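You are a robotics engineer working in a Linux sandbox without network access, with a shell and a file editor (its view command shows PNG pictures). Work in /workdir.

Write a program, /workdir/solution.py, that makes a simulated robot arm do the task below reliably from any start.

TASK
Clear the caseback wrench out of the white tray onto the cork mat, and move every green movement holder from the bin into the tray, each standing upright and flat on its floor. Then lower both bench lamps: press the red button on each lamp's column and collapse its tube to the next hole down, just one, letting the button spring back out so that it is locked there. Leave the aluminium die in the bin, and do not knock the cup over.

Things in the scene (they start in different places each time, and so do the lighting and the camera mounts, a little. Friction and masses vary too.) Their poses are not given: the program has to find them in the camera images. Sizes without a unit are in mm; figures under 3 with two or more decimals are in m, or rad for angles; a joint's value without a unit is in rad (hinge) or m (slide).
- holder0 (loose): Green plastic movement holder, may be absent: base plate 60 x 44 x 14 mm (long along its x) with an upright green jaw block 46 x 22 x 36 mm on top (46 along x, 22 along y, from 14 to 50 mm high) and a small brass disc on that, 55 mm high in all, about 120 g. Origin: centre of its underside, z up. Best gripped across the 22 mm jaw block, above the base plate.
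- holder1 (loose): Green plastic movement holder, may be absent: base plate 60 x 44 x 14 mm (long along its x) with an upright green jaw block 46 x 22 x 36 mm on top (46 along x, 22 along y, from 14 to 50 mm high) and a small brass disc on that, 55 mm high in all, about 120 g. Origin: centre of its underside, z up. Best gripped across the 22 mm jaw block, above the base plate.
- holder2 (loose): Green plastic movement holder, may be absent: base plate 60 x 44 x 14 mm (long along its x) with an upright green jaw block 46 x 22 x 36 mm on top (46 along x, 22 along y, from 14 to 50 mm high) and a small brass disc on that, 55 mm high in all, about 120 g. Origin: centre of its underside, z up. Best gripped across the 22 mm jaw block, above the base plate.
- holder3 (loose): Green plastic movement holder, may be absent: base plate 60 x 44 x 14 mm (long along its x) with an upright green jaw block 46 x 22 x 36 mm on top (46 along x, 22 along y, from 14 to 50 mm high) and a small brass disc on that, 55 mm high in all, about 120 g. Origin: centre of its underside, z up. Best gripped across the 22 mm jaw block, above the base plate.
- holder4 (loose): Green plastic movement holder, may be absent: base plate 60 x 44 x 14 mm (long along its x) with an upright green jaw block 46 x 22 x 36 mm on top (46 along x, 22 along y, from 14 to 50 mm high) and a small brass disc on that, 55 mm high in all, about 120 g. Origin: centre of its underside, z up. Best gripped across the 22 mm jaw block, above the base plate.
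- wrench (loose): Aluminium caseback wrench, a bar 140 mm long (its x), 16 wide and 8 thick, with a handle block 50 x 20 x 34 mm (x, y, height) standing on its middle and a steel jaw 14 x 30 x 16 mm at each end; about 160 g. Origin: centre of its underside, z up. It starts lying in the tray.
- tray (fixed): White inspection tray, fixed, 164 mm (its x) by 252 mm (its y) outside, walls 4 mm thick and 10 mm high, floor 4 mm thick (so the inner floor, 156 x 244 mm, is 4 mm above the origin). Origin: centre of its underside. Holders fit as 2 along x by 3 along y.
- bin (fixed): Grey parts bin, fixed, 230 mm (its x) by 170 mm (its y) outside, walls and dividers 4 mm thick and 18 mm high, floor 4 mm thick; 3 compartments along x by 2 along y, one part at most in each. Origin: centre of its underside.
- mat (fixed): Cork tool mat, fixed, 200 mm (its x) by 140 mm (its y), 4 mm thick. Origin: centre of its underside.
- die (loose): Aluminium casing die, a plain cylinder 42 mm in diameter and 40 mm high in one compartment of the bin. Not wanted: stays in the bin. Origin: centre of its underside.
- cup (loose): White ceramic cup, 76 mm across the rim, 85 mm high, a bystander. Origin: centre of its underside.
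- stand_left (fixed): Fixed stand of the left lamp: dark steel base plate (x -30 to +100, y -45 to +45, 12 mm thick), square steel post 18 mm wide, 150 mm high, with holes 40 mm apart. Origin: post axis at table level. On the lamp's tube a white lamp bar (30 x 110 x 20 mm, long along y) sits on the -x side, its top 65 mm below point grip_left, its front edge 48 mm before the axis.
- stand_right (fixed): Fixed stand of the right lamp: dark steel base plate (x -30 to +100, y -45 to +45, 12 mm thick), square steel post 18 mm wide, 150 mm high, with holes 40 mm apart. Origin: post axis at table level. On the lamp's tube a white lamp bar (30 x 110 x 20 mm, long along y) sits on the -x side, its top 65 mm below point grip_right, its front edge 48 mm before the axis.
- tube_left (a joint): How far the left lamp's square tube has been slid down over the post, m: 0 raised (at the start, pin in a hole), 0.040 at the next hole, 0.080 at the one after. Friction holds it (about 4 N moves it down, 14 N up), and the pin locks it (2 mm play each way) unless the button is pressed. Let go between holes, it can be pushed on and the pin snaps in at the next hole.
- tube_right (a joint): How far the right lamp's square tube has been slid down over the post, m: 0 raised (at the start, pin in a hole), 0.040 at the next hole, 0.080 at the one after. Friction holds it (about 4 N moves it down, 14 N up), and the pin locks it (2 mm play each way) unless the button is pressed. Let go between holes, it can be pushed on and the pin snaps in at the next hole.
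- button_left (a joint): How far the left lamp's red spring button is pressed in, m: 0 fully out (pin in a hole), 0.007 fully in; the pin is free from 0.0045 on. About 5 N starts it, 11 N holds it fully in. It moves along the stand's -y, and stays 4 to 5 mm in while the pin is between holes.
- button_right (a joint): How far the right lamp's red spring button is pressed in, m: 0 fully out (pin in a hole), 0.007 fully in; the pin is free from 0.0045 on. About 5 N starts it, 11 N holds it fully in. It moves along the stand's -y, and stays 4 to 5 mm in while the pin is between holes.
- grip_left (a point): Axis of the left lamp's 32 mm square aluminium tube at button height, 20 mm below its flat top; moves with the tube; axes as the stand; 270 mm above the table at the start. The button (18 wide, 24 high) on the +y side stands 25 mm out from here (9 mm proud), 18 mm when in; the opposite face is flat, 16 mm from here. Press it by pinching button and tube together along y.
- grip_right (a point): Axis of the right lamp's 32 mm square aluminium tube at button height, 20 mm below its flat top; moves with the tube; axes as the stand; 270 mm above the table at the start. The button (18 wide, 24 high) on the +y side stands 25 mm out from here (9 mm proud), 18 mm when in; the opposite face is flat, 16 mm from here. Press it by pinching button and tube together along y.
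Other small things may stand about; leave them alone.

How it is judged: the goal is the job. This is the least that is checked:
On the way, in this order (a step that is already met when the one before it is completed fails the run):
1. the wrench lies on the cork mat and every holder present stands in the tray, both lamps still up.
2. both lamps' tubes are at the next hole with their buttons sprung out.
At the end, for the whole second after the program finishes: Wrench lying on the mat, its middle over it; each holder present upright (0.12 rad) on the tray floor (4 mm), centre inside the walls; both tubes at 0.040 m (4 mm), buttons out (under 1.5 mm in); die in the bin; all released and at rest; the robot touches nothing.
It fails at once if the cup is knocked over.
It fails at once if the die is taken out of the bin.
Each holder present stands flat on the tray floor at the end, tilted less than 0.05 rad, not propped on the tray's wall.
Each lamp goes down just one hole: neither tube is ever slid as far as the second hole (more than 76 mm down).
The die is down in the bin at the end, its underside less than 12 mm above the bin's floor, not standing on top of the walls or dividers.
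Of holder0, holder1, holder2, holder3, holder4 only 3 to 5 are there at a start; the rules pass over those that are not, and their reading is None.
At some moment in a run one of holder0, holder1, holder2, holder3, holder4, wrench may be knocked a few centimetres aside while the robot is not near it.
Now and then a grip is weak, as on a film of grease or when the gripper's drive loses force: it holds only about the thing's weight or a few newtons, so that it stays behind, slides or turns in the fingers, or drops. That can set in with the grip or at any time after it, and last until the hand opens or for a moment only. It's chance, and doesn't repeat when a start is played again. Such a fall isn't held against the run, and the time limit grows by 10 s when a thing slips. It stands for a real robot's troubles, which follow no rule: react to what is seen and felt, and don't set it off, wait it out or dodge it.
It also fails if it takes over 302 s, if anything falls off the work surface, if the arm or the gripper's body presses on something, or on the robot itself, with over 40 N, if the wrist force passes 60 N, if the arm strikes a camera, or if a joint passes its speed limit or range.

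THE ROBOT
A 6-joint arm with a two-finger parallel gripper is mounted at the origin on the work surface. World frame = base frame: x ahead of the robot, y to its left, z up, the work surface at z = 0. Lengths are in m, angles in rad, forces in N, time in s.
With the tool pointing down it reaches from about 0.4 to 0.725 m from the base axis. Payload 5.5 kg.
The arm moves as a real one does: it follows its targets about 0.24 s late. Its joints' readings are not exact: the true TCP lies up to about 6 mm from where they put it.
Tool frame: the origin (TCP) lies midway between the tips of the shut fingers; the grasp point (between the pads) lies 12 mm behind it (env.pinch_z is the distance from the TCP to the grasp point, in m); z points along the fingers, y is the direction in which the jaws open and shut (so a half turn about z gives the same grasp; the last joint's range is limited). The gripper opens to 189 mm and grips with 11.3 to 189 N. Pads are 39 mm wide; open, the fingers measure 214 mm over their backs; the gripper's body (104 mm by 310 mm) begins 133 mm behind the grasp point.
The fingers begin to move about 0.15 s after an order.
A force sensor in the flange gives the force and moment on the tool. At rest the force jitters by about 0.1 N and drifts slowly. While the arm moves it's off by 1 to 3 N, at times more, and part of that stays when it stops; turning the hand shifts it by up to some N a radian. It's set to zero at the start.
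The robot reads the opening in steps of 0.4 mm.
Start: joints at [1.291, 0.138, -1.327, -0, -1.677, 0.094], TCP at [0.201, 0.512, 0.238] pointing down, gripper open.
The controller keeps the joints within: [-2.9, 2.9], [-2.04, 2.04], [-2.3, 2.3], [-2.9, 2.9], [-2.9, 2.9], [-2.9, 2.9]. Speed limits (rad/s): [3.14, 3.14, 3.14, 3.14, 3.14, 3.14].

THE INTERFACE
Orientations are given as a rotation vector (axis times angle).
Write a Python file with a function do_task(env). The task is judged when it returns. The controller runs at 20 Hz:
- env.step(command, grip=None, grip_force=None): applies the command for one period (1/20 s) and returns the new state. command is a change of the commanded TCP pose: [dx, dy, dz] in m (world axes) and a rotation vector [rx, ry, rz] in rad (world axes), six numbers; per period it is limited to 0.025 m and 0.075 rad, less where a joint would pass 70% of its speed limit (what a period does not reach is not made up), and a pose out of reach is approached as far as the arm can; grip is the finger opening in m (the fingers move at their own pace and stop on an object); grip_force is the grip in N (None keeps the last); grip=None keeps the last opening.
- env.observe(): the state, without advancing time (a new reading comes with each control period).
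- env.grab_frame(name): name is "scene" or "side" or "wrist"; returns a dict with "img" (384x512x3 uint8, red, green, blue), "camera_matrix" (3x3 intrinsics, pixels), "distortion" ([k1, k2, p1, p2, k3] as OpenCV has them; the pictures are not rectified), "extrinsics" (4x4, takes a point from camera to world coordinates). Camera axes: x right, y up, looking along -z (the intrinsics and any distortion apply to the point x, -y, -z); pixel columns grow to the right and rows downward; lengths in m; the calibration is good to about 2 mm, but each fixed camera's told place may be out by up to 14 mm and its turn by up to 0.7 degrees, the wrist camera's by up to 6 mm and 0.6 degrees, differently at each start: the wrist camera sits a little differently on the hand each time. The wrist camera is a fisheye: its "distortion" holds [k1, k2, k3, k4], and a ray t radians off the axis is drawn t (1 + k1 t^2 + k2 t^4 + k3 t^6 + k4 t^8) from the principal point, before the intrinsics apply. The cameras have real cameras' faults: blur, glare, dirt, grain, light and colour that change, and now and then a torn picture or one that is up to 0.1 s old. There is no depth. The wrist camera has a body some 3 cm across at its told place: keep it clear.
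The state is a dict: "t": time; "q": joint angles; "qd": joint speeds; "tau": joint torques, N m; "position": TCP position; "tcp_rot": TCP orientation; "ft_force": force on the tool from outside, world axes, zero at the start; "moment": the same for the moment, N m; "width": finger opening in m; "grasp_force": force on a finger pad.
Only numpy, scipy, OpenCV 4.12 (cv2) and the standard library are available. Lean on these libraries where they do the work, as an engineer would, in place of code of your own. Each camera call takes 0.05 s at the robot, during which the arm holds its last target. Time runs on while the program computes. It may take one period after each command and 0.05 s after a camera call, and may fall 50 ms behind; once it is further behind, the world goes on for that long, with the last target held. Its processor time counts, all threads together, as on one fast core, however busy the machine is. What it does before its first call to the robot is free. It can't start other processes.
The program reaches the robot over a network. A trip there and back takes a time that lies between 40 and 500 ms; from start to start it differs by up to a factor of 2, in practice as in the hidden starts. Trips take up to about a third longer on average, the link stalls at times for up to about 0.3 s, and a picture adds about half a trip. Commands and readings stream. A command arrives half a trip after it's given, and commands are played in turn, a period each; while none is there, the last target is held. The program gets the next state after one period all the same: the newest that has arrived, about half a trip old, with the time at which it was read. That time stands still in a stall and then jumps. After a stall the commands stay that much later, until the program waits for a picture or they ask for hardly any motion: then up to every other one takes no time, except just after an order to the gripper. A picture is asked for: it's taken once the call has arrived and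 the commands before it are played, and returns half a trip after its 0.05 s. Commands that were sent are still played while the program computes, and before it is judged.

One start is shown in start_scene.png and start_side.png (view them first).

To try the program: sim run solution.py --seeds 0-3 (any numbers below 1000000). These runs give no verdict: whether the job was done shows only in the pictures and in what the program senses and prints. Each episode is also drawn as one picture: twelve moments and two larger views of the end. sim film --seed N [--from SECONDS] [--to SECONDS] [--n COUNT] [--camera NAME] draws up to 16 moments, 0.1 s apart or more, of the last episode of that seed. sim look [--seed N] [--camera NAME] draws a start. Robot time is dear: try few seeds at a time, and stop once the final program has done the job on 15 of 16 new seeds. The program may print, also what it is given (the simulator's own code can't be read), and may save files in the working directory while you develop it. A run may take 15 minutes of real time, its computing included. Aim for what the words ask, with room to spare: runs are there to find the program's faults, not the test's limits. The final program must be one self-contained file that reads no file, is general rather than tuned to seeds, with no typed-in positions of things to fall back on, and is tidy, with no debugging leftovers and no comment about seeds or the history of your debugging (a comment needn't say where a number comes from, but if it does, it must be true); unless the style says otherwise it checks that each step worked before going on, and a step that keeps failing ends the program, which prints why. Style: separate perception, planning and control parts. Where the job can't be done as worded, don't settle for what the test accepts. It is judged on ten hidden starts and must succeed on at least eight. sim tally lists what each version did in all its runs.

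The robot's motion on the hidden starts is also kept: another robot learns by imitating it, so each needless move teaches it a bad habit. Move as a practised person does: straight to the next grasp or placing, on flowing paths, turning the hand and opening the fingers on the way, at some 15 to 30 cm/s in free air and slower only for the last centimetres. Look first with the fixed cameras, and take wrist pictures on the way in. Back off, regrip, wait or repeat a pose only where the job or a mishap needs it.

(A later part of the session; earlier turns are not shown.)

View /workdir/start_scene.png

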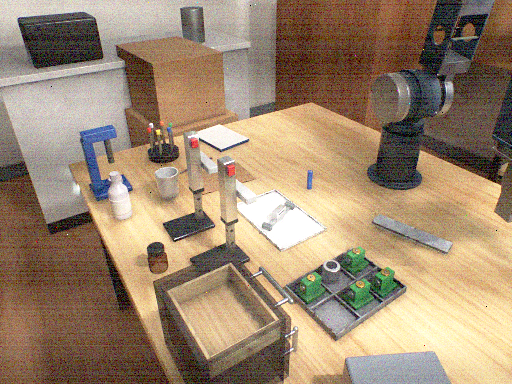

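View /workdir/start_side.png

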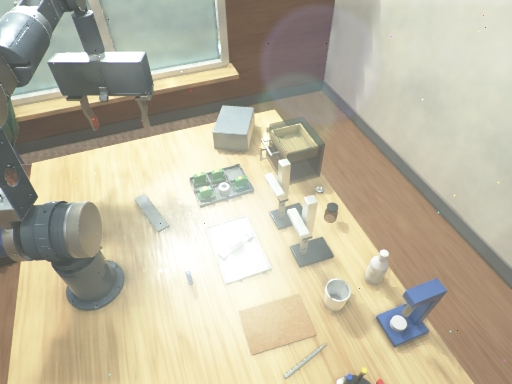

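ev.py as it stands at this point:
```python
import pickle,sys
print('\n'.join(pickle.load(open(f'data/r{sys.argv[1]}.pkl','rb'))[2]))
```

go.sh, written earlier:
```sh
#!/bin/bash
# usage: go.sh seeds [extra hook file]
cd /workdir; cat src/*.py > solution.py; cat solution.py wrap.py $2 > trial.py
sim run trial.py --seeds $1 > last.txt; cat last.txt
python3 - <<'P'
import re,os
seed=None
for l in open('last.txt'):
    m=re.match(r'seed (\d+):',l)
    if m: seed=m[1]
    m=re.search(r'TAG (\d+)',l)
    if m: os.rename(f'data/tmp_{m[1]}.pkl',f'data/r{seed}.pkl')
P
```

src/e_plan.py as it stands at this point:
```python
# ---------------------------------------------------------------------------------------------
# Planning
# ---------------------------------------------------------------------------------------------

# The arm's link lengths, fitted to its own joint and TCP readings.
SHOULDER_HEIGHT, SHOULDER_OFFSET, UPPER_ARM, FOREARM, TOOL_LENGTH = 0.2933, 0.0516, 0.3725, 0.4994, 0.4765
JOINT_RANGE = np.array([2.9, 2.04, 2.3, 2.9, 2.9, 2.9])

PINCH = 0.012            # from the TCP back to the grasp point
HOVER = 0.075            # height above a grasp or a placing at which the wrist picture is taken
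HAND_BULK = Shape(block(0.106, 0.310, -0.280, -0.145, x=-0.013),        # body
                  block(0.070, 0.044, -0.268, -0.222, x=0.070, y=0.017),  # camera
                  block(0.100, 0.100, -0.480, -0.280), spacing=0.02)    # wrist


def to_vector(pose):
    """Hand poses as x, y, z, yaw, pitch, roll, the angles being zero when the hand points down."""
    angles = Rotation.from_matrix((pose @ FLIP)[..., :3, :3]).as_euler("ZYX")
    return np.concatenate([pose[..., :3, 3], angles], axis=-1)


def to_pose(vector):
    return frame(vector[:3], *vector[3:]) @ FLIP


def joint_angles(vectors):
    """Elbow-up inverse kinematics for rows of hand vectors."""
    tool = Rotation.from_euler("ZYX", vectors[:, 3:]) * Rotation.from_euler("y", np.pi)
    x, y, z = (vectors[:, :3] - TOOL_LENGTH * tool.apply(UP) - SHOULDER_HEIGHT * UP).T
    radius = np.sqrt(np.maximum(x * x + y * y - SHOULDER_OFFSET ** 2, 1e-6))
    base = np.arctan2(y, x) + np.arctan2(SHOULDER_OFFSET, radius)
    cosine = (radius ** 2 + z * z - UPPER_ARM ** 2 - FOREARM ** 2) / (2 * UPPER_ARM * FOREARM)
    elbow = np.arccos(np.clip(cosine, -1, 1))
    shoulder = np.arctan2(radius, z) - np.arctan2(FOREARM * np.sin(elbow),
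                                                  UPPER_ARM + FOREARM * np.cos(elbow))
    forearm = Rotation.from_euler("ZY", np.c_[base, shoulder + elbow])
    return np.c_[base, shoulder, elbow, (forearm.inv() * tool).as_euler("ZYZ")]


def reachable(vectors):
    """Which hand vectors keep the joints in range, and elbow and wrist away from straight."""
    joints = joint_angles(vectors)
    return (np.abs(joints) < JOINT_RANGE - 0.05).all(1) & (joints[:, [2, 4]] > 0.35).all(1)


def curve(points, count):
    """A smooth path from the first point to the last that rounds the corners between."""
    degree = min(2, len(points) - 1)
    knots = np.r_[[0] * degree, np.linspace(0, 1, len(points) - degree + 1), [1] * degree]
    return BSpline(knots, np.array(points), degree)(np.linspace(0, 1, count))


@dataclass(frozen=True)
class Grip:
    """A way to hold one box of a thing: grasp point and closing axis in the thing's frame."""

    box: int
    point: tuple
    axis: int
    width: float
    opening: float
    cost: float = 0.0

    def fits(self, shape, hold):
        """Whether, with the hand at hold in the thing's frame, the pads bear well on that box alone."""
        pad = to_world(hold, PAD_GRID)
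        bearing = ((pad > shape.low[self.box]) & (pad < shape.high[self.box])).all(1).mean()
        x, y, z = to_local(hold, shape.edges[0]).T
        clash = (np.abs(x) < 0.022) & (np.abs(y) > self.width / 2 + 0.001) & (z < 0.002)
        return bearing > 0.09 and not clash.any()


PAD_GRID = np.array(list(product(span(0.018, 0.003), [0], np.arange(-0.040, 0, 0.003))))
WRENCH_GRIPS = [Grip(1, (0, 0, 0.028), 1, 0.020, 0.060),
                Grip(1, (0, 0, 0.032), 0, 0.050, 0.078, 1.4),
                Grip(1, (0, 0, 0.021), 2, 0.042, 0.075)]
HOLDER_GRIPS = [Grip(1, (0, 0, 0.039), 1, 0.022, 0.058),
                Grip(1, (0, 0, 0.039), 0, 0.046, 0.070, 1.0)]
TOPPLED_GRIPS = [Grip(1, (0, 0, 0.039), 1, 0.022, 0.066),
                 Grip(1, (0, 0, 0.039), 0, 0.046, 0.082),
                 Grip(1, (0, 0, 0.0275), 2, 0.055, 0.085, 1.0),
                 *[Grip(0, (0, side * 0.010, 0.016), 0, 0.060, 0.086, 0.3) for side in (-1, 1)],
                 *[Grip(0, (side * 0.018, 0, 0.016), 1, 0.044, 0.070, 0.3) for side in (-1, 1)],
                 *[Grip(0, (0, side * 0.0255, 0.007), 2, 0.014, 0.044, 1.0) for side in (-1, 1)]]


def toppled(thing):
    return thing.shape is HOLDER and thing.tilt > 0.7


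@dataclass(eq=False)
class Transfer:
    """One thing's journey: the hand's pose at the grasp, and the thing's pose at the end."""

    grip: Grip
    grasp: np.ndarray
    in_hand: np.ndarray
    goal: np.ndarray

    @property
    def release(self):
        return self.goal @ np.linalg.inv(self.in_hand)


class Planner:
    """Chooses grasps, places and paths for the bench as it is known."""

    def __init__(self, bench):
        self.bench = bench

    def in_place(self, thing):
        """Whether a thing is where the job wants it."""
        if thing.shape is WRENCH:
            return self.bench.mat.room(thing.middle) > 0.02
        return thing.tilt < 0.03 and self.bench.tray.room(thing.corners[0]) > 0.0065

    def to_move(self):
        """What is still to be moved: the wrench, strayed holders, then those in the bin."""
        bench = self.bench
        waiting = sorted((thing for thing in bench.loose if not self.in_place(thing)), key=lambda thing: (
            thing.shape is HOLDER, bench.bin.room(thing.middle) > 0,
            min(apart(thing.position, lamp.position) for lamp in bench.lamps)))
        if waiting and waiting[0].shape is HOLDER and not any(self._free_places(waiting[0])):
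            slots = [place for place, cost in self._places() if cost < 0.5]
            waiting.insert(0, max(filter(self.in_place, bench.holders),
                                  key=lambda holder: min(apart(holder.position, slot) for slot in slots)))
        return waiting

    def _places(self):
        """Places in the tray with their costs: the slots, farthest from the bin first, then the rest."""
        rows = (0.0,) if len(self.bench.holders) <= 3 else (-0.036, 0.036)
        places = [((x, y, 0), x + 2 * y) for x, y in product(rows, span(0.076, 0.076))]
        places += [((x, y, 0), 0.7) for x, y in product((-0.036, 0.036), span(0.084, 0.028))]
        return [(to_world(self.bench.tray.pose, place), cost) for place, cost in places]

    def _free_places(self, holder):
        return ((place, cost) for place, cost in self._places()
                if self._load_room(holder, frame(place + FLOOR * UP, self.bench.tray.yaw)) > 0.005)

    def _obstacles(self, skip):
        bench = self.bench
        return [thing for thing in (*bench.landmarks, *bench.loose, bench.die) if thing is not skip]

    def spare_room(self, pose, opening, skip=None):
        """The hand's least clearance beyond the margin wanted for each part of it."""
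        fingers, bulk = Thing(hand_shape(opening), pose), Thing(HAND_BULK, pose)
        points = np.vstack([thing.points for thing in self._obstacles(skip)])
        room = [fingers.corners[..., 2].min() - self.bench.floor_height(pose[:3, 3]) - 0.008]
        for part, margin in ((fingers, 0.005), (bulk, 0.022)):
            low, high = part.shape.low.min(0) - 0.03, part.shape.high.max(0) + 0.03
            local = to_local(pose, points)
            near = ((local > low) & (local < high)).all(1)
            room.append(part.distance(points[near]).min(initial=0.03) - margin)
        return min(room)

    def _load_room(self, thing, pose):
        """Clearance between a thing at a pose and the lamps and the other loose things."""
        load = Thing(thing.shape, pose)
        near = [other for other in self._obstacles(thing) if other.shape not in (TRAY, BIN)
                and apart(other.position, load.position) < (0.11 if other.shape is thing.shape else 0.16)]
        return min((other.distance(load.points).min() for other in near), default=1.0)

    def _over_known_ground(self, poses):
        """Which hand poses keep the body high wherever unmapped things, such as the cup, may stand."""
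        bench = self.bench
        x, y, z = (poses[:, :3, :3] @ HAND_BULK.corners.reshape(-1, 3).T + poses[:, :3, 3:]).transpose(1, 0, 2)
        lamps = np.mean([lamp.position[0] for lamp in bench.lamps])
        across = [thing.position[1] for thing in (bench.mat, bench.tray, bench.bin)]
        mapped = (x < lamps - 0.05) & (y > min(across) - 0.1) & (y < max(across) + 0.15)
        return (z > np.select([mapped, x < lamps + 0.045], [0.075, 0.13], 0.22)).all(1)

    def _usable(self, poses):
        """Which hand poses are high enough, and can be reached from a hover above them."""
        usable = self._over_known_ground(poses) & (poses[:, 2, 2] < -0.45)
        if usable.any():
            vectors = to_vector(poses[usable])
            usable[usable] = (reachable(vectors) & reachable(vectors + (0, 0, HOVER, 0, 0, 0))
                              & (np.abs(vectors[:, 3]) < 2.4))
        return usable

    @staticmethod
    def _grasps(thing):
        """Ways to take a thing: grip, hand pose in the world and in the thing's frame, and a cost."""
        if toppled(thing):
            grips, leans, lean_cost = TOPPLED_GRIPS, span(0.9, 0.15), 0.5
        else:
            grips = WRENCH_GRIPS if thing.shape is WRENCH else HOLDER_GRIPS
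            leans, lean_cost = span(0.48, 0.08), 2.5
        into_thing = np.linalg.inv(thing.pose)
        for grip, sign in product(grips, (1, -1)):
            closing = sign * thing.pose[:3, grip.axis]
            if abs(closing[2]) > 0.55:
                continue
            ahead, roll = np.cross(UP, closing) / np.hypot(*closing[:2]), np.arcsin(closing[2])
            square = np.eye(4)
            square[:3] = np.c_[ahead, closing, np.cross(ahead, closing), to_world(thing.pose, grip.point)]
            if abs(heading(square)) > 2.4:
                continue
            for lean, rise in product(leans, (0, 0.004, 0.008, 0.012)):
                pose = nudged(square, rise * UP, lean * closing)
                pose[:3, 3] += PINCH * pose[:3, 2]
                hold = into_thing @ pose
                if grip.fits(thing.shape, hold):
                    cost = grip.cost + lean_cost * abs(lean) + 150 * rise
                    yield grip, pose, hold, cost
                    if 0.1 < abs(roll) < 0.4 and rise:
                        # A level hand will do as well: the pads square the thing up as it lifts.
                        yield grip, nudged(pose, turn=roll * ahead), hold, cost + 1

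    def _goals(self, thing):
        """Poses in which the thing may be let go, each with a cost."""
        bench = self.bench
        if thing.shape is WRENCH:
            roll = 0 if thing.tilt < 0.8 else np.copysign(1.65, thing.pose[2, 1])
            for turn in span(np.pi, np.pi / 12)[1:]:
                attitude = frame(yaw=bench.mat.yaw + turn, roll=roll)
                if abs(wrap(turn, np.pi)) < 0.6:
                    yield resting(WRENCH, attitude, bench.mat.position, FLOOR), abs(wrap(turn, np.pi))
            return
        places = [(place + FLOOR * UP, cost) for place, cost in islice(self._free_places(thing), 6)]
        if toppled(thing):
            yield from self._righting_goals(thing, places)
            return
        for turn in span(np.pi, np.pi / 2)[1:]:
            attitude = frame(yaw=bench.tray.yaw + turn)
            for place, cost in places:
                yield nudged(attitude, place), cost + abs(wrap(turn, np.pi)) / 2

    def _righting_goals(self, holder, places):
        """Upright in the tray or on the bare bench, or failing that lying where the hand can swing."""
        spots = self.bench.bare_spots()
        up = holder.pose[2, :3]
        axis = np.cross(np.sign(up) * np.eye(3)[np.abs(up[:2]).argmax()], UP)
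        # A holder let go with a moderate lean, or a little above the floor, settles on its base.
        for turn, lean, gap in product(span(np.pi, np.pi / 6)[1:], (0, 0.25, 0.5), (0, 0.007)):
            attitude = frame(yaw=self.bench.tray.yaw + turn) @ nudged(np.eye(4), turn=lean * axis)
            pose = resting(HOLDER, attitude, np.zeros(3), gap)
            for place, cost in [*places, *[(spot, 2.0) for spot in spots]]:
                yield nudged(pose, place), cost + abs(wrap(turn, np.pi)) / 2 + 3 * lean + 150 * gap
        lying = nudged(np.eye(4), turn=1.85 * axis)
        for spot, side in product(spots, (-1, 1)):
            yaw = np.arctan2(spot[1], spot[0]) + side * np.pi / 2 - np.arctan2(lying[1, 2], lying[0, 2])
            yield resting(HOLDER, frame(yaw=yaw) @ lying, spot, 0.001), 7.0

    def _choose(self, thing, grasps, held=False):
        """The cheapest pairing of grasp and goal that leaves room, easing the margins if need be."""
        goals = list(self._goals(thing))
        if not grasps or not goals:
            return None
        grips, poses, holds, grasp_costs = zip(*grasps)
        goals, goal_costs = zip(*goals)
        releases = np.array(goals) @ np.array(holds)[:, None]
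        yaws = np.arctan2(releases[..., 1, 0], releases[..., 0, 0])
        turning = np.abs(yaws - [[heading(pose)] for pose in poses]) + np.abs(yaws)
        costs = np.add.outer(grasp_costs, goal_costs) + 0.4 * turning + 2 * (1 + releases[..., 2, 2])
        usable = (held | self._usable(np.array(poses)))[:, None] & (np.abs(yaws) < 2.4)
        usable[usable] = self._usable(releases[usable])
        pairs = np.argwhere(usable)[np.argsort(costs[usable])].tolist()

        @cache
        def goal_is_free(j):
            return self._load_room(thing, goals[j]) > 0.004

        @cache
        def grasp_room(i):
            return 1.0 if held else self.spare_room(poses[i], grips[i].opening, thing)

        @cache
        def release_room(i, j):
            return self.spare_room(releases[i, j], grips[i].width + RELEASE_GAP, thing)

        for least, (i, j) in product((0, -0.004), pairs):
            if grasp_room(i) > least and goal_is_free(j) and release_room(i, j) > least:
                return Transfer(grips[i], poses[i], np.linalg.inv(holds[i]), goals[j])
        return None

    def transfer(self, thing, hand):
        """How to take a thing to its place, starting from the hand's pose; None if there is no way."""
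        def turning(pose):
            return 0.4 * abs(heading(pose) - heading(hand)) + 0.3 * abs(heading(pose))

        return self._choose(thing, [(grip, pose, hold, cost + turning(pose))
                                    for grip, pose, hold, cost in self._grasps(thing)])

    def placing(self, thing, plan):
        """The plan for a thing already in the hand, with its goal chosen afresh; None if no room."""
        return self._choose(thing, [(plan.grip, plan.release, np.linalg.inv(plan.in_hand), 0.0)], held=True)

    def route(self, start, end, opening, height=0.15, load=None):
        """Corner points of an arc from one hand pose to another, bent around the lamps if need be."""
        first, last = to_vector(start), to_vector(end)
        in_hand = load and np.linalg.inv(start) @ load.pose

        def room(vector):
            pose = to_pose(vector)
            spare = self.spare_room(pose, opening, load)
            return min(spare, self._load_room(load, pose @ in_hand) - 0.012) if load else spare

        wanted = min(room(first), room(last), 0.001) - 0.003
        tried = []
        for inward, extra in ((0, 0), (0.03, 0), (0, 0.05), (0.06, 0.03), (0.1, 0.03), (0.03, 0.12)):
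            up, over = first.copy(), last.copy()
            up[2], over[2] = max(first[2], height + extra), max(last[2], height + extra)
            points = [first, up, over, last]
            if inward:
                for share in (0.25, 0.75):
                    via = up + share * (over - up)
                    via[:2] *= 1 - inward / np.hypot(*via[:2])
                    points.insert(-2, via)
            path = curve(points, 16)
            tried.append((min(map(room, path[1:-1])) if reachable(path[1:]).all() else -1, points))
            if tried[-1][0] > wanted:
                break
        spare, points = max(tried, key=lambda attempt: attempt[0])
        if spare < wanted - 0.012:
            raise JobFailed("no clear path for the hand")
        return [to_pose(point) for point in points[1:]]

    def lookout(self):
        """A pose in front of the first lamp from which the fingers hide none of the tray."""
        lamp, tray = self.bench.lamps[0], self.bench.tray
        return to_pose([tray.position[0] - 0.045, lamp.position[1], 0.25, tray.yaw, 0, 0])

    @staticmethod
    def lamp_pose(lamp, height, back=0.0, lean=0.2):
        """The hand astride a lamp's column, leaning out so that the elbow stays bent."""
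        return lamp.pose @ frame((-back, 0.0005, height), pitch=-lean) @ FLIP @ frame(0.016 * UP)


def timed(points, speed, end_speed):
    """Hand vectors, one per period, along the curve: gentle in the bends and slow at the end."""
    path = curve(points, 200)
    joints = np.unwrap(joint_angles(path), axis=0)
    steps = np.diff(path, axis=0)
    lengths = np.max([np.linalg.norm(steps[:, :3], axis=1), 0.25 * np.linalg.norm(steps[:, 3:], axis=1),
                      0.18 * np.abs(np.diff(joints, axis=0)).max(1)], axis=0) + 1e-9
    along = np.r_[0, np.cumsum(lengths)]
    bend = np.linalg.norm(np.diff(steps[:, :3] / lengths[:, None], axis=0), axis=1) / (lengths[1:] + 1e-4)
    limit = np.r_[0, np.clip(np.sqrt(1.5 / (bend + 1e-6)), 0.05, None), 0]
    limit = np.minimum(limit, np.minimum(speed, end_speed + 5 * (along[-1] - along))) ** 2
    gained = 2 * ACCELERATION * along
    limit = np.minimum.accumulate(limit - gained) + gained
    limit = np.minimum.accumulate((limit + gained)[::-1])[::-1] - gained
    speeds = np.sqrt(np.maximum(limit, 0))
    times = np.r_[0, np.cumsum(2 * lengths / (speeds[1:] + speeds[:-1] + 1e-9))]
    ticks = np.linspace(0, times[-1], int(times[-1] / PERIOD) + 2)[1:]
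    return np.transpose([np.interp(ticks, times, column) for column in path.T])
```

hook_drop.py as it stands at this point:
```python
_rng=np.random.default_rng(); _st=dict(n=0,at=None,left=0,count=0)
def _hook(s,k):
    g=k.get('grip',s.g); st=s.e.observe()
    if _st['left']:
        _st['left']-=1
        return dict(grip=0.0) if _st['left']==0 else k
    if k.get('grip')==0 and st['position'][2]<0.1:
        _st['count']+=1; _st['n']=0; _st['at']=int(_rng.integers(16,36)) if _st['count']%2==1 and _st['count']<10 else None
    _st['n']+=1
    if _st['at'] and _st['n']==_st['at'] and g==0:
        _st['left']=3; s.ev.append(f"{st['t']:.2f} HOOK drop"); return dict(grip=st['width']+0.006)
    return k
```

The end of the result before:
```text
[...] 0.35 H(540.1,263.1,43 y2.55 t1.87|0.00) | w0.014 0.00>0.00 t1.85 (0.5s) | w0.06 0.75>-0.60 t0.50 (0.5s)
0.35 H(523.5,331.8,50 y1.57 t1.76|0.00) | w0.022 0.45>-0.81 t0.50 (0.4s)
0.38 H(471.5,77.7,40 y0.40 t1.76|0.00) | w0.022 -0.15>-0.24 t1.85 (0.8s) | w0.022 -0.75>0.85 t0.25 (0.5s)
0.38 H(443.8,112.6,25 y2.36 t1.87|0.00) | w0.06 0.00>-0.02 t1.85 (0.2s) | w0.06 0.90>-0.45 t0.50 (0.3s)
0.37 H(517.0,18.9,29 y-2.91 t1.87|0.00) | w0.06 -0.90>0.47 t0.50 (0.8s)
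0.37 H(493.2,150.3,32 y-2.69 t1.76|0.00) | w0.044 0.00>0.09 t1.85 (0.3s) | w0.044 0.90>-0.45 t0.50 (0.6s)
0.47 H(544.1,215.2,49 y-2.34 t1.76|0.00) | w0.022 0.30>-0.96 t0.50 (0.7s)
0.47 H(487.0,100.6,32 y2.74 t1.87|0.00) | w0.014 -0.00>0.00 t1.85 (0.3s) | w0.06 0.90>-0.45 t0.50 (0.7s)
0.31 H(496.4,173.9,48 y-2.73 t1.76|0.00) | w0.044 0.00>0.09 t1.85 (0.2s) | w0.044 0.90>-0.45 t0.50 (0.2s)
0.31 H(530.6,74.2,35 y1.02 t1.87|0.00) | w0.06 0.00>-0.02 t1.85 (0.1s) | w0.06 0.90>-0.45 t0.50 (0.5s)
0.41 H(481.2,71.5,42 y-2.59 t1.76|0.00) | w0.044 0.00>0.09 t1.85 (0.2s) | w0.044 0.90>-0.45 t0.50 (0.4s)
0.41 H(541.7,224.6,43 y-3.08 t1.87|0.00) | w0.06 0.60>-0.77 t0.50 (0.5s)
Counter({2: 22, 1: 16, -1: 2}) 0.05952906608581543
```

```bash
cd /workdir; sed -i 's/TOPPLED_GRIPS, span(0.9, 0.15), 0.5/TOPPLED_GRIPS, [-0.08, 0.08, *span(0.9, 0.15)], 0.5/' src/e_plan.py; sed -i 's/integers(16,36)/integers(18,30)/' hook_drop.py; ./go.sh 10-12 hook_drop.py; for i in 10 11 12; do echo == $i; python3 ev.py $i | grep -E "HOOK|search|halt|=> False|(placing|transfer).*None|Job.pick|grasp" | cut -c1-210; done
```

```text
seed 10: ran (71.77 s, 7.23 s of it while the program computed)
  peaks (forces smoothed over 0.04 s; joint_speed as a share of its limit): {'wrist_N': 22.41, 'joint_speed': 0.49}
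  printed:
    Stopped: finding a safe way to move a holder has failed 9 times
    TAG 10512338 holders 3 picks 7 searches 12 halts 1
seed 11: ran (109.22 s, 6.65 s of it while the program computed)
  peaks (forces smoothed over 0.04 s; joint_speed as a share of its limit): {'wrist_N': 28.2, 'joint_speed': 0.49}
  printed:
    DONE
    TAG 10414619 holders 3 picks 11 searches 8 halts 1
seed 12: stopped at 59.96 s: the force at the wrist passed 60 N (59.96 s, 5.78 s of it while the program computed)
  peaks (forces smoothed over 0.04 s; joint_speed as a share of its limit): {'wrist_N': 61.45, 'joint_speed': 0.35}
  printed:
    TAG 10532283 holders 4 picks 6 searches 5 halts 2
seed 10 drawn, picture: /workdir/pics/film_46_10.png
seed 11 drawn, picture: /workdir/pics/film_46_11.png
seed 12 drawn, picture: /workdir/pics/film_46_12.png
3 run
== 10
6.79 f3 Arm.grasp [15.0000] => 0.0499  cpu0.01
6.79 f3 Job.pick [W(512.8,-4.1,4 y1.00 t0.00|0.29) ax0 [0.514, -0.005, 0.028, -0.575, -0.16, 0.0]->[0.503, -0.29, 0.028, 1.511, -0.16, 0.0]] => True  cpu0.07
7.45 HOOK drop
9.79 f6 Bench.search [W(508.0,-75.8,109 y1.49 t0.01|0.29) [  ]] => None [W(509.4,-55.3,4 y1.27 t0.00|0.30) [  ]] cpu0.83
12.96 f7 Arm.grasp [15.0000] => 0.0499  cpu0.01
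12.96 f7 Job.pick [W(509.4,-55.3,4 y1.27 t0.00|0.30) ax0 [0.509, -0.055, 0.024, -0.302, 0.0, 0.0]->[0.503, -0.292, 0.024, -1.631, 0.0, 0.0]] => True  cpu0.04
21.67 f9 Arm.grasp [15.0000] => 0.0218  cpu0.01
21.67 f9 Job.pick [H(511.5,229.0,4 y0.11 t0.00|0.00) ax1 [0.512, 0.229, 0.031, 0.112, 0.0, 0.0]->[0.509, -0.122, 0.031, -0.085, 0.0, 0.0]] => True  cpu0.06
22.57 HOOK drop
24.63 f12 Bench.search [H(515.8,51.7,125 y0.01 t0.01|0.00) [  ]] => None [H(528.7,129.6,29 y-3.02 t1.89|0.76) [  ]] cpu0.66
31.63 f13 Arm.grasp [15.0000] => 0.0601  cpu0.01
31.63 f13 Job.pick [H(528.4,124.1,29 y-3.04 t1.89|0.76) ax0 [0.527, 0.136, 0.031, 1.643, 0.599, -0.059]->[0.511, -0.054, 0.026, 0.962, -0.793, -0.0]] => True  cpu0.11
39.11 f16 Bench.search [H(510.5,-53.7,15 y2.53 t0.50|0.76) [  ]] => None [H(510.4,-51.0,4 y2.54 t0.00|0.82) [  ]] cpu0.68
43.23 f17 Arm.grasp [15.0000] => 0.0218  cpu0.01
43.23 f17 Job.pick [H(576.6,316.2,4 y0.07 t0.00|0.00) ax1 [0.577, 0.316, 0.031, 0.069, 0.0, 0.0]->[0.509, -0.122, 0.031, -0.085, 0.0, 0.0]] => True  cpu0.04
43.87 HOOK drop
45.79 f20 Bench.search [H(565.3,203.9,117 y0.03 t0.01|0.00) [  ]] => None [H(523.2,225.9,45 y-1.99 t1.90|0.61) [  ]] cpu0.55
48.41 f24 Bench.search [H(523.2,225.9,45 y-1.99 t1.90|0.61) [  ]] => None [H(530.9,260.4,39 y0.36 t1.63|0.64) [  ]] cpu0.41
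48.46 f24 Planner.transfer [H(530.9,260.4,39 y0.36 t1.63|0.64) ] => None  cpu0.10
48.46 f24 Planner.transfer [H(530.9,260.4,39 y0.36 t1.63|0.64) ] => None  cpu0.10
51.04 f28 Bench.search [H(530.9,260.4,39 y0.36 t1.63|0.64) [  ]] => None [H(531.5,262.9,48 y0.39 t1.81|0.58) [  ]] cpu0.69
52.71 f28 Arm.grasp [15.0000] => 0.0218  cpu0.02
52.71 f28 Job.pick [H(441.1,213.8,4 y0.15 t0.00|0.00) ax1 [0.441, 0.214, 0.031, 0.152, 0.0, 0.0]->[0.509, -0.122, 0.031, -0.085, 0.0, 0.0]] => True  cpu0.06
60.67 f30 Arm.halt [] => None  cpu0.00
60.67 f30 Arm.approach [[] 0.0030] => False  cpu0.01
62.62 f33 Bench.search [H(531.5,262.9,48 y0.39 t1.81|0.58) [  ]] => None [H(536.5,225.7,46 y-2.97 t1.96|0.74) [  ]] cpu0.52
62.62 f33 Job.pick [H(531.5,262.9,48 y0.39 t1.81|0.58) ax0 [0.541, 0.247, 0.042, -1.181, 0.0, 0.477]->[0.372, -0.034, 0.019, -1.665, 0.013, 0.0]] => False  cpu0.60
62.68 f33 Planner.transfer [H(536.5,225.7,46 y-2.97 t1.96|0.74) ] => None  cpu0.08
63.73 f36 Bench.search [H(536.5,225.7,46 y-2.97 t1.96|0.74) [  ]] => None [H(536.0,225.9,45 y-2.97 t1.96|0.75) [  ]] cpu0.50
65.52 f37 Planner.transfer [H(532.2,221.6,45 y-2.83 t1.96|0.75) ] => None  cpu0.09
65.60 f37 Planner.transfer [H(532.2,221.6,45 y-2.83 t1.96|0.75) ] => None  cpu0.11
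67.19 f40 Bench.search [H(532.2,221.6,45 y-2.83 t1.96|0.75) [  ]] => None [H(528.2,257.9,43 y-2.84 t1.81|0.62) [  ]] cpu0.45
67.19 f40 Planner.transfer [H(528.2,257.9,43 y-2.84 t1.81|0.62) ] => None  cpu0.07
68.12 f43 Bench.search [H(528.2,257.9,43 y-2.84 t1.81|0.62) [  ]] => None [H(530.7,259.5,44 y0.23 t1.78|0.65) [  ]] cpu0.41
68.18 f43 Planner.transfer [H(530.7,259.5,44 y0.23 t1.78|0.65) ] => None  cpu0.09
69.19 f46 Bench.search [H(530.7,259.5,44 y0.23 t1.78|0.65) [  ]] => None [H(530.7,258.7,43 y-2.95 t1.77|0.65) [  ]] cpu0.48
69.27 f46 Planner.transfer [H(530.7,258.7,43 y-2.95 t1.77|0.65) ] => None  cpu0.09
70.31 f49 Bench.search [H(530.7,258.7,43 y-2.95 t1.77|0.65) [  ]] => None [H(531.3,258.8,43 y0.28 t1.70|0.65) [  ]] cpu0.54
70.34 f49 Planner.transfer [H(531.3,258.8,43 y0.28 t1.70|0.65) ] => None  cpu0.08
== 11
7.03 f3 Arm.grasp [15.0000] => 0.0199  cpu0.02
7.03 f3 Job.pick [W(485.4,-65.3,4 y0.49 t0.00|0.19) ax1 [0.485, -0.065, 0.02, 0.487, 0.0, 0.0]->[0.53, -0.314, 0.02, 0.005, 0.0, 0.0]] => True  cpu0.06
7.86 HOOK drop
10.38 f6 Bench.search [W(511.0,-205.7,131 y0.21 t0.00|0.19) [  ]] => None [W(506.0,-183.4,0 y0.22 t0.00|0.19) [  ]] cpu1.05
13.32 f7 Arm.grasp [15.0000] => 0.0199  cpu0.01
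13.32 f7 Job.pick [W(508.1,-184.3,0 y0.24 t0.00|0.19) ax1 [0.508, -0.184, 0.016, 0.241, 0.0, 0.0]->[0.53, -0.314, 0.02, 0.005, 0.0, 0.0]] => True  cpu0.05
21.48 f9 Arm.grasp [15.0000] => 0.0218  cpu0.01
21.48 f9 Job.pick [H(556.6,252.9,4 y-0.15 t0.00|0.00) ax1 [0.557, 0.253, 0.031, -0.146, 0.0, 0.0]->[0.478, -0.106, 0.031, -0.104, 0.0, 0.0]] => True  cpu0.05
21.84 HOOK drop
23.94 f12 Bench.search [H(549.2,220.2,76 y-0.14 t0.00|0.00) [  ]] => None [H(552.9,243.6,4 y-0.11 t0.00|0.86) [  ]] cpu0.51
26.81 f13 Arm.grasp [15.0000] => 0.0218  cpu0.02
26.81 f13 Job.pick [H(553.2,241.9,4 y-0.10 t0.00|0.86) ax1 [0.553, 0.242, 0.031, -0.101, 0.0, 0.0]->[0.478, -0.106, 0.031, -0.104, 0.0, 0.0]] => True  cpu0.06
29.07 f16 Bench.search [H(547.5,232.0,36 y-0.10 t0.01|0.86) [  ]] => None [H(552.4,247.8,4 y-0.11 t0.00|0.85) [  ]] cpu0.59
31.88 f17 Arm.grasp [15.0000] => 0.0218  cpu0.02
31.88 f17 Job.pick [H(553.2,246.0,4 y-0.09 t0.00|0.85) ax1 [0.553, 0.246, 0.031, -0.09, 0.0, 0.0]->[0.478, -0.106, 0.031, -0.104, 0.0, 0.0]] => True  cpu0.06
32.48 HOOK drop
34.73 f20 Bench.search [H(537.9,156.6,112 y-0.09 t0.01|0.85) [  ]] => None [H(552.6,188.4,6 y0.10 t0.03|0.66) [  ]] cpu0.65
37.76 f21 Arm.grasp [15.0000] => 0.0222  cpu0.01
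37.76 f21 Job.pick [H(553.1,188.3,6 y0.06 t0.03|0.66) ax1 [0.554, 0.188, 0.033, 0.064, 0.0, 0.019]->[0.478, -0.106, 0.031, -0.104, -0.018, 0.0]] => True  cpu0.05
45.88 f23 Arm.grasp [15.0000] => 0.0218  cpu0.02
45.88 f23 Job.pick [H(568.3,343.9,4 y-0.03 t0.00|0.00) ax1 [0.568, 0.344, 0.031, -0.026, 0.0, 0.0]->[0.485, -0.034, 0.031, -0.103, 0.0, 0.0]] => True  cpu0.06
46.39 HOOK drop
48.76 f26 Bench.search [H(559.9,283.5,103 y-0.04 t0.01|0.00) [  ]] => None [H(564.4,326.4,34 y-3.13 t1.64|0.93) [  ]] cpu0.71
54.80 f27 Arm.grasp [15.0000] => 0.0140  cpu0.01
54.80 f27 Job.pick [H(569.0,325.4,34 y-3.00 t1.64|0.93) ax2 [0.568, 0.333, 0.047, 0.141, 0.0, -0.067]->[0.353, 0.032, 0.037, 0.117, -0.011, -0.279]] => True  cpu0.09
59.51 f27 Arm.halt [] => None  cpu0.00
59.51 f27 Arm.approach [[] 0.0030] => False  cpu0.05
61.86 f30 Bench.search [H(354.2,21.1,26 y-3.03 t1.85|0.93) [  ]] => None [H(353.2,28.1,30 y-3.04 t1.82|0.72) [  ]] cpu0.41
68.55 f31 Arm.grasp [15.0000] => 0.0601  cpu0.01
68.55 f31 Job.pick [H(352.8,33.4,30 y-3.01 t1.82|0.72) ax0 [0.352, 0.042, 0.028, 1.611, 0.897, -0.114]->[0.489, 0.037, 0.022, 0.944, -0.417, 0.0]] => True  cpu0.10
69.05 HOOK drop
71.23 f34 Bench.search [H(375.1,30.3,125 y3.09 t1.54|0.72) [  ]] => None [H(364.5,33.5,32 y-3.03 t1.87|0.75) [  ]] cpu0.54
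77.14 f35 Arm.grasp [15.0000] => 0.0601  cpu0.01
77.14 f35 Job.pick [H(362.1,40.4,32 y-3.01 t1.87|0.75) ax0 [0.361, 0.049, 0.029, 1.643, 0.899, -0.07]->[0.49, 0.038, 0.023, 0.944, -0.475, 0.0]] => True  cpu0.12
84.52 f38 Bench.search [H(487.3,34.0,15 y2.51 t0.50|0.75) [  ]] => None [H(491.7,41.0,4 y2.50 t0.00|0.77) [  ]] cpu0.40
88.33 f39 Arm.grasp [15.0000] => 0.0218  cpu0.01
88.33 f39 Job.pick [H(497.7,345.9,4 y-0.10 t0.00|0.00) ax1 [0.498, 0.346, 0.031, -0.095, 0.0, 0.0]->[0.485, -0.034, 0.031, -0.103, 0.0, 0.0]] => True  cpu0.05
96.74 f41 Arm.grasp [20.0000] => 0.0359  cpu0.01
103.47 f42 Arm.grasp [20.0000] => 0.0339  cpu0.01
== 12
6.16 f6 Bench.search [W(497.7,49.6,4 y0.91 t0.00|0.25) [  ]] => None [W(496.9,50.4,4 y0.89 t0.00|0.20) [  ]] cpu0.99
8.11 f6 Arm.grasp [15.0000] => 0.0199  cpu0.01
8.11 f6 Job.pick [W(496.9,50.4,4 y0.89 t0.00|0.20) ax1 [0.499, 0.053, 0.02, 0.892, -0.24, -0.0]->[0.523, -0.302, 0.02, 0.008, -0.24, 0.0]] => True  cpu0.07
8.69 HOOK drop
11.03 f9 Bench.search [W(501.6,-23.5,111 y0.70 t0.01|0.20) [  ]] => None [W(572.0,-4.2,21 y1.50 t1.70|0.17) [  ]] cpu0.83
11.09 f9 Planner.transfer [W(572.0,-4.2,21 y1.50 t1.70|0.17) ] => None  cpu0.09
14.83 f10 Arm.grasp [15.0000] => 0.0218  cpu0.01
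14.83 f10 Job.pick [H(568.3,220.4,4 y-0.08 t0.00|0.00) ax1 [0.568, 0.22, 0.031, -0.081, 0.0, 0.0]->[0.448, -0.074, 0.031, -0.078, 0.0, 0.0]] => True  cpu0.04
18.63 f11 Planner.transfer [W(572.0,-4.2,21 y1.50 t1.70|0.17) ] => None  cpu0.06
22.70 f12 Arm.grasp [15.0000] => 0.0218  cpu0.01
22.70 f12 Job.pick [H(498.3,229.2,4 y-0.14 t0.00|0.00) ax1 [0.498, 0.229, 0.031, -0.143, 0.0, 0.0]->[0.454, -0.001, 0.031, -0.08, 0.0, 0.0]] => True  cpu0.05
23.18 HOOK drop
25.32 f15 Bench.search [H(489.7,168.1,112 y-0.12 t0.01|0.00) [  ]] => None [H(495.9,221.6,32 y2.95 t1.69|0.93) [  ]] cpu0.44
25.36 f15 Planner.transfer [W(572.0,-4.2,21 y1.50 t1.70|0.17) ] => None  cpu0.09
31.60 f16 Arm.grasp [15.0000] => 0.0144  cpu0.02
31.60 f16 Job.pick [H(496.6,218.2,32 y3.05 t1.69|0.93) ax2 [0.498, 0.227, 0.044, -0.093, 0.0, -0.119]->[0.351, -0.002, 0.037, 0.024, -0.013, -0.279]] => True  cpu0.13
36.26 f16 Arm.halt [] => None  cpu0.00
36.26 f16 Arm.approach [[] 0.0030] => False  cpu0.06
39.00 f19 Bench.search [H(350.9,-12.1,26 y-3.12 t1.85|0.93) [  ]] => None [H(351.2,-6.0,26 y-3.11 t1.82|0.84) [  ]] cpu0.40
39.05 f19 Planner.transfer [W(572.0,-4.2,21 y1.50 t1.70|0.17) ] => None  cpu0.07
45.77 f20 Arm.grasp [15.0000] => 0.0601  cpu0.01
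45.77 f20 Job.pick [H(350.7,-5.4,26 y-3.08 t1.82|0.84) ax0 [0.35, 0.003, 0.025, 1.61, 0.9, -0.028]->[0.46, 0.069, 0.022, 1.491, -0.419, 0.0]] => True  cpu0.11
46.24 HOOK drop
48.92 f23 Bench.search [H(379.4,14.8,134 y-3.14 t1.38|0.84) [  ]] => None [H(306.3,15.3,35 y-1.89 t1.79|0.80) [  ]] cpu0.55
48.92 f23 Planner.transfer [W(572.0,-4.2,21 y1.50 t1.70|0.17) ] => None  cpu0.06
55.38 f24 Arm.grasp [15.0000] => 0.0441  cpu0.01
55.38 f24 Job.pick [H(304.3,14.5,35 y-1.90 t1.79|0.80) ax1 [0.306, 0.024, 0.041, 1.422, 0.899, 0.05]->[0.453, 0.064, 0.03, 0.967, -0.394, 0.0]] => True  cpu0.12
59.58 f24 Arm.halt [] => None  cpu0.00
59.58 f24 Arm.approach [[] 0.0030] => False  cpu0.04
```

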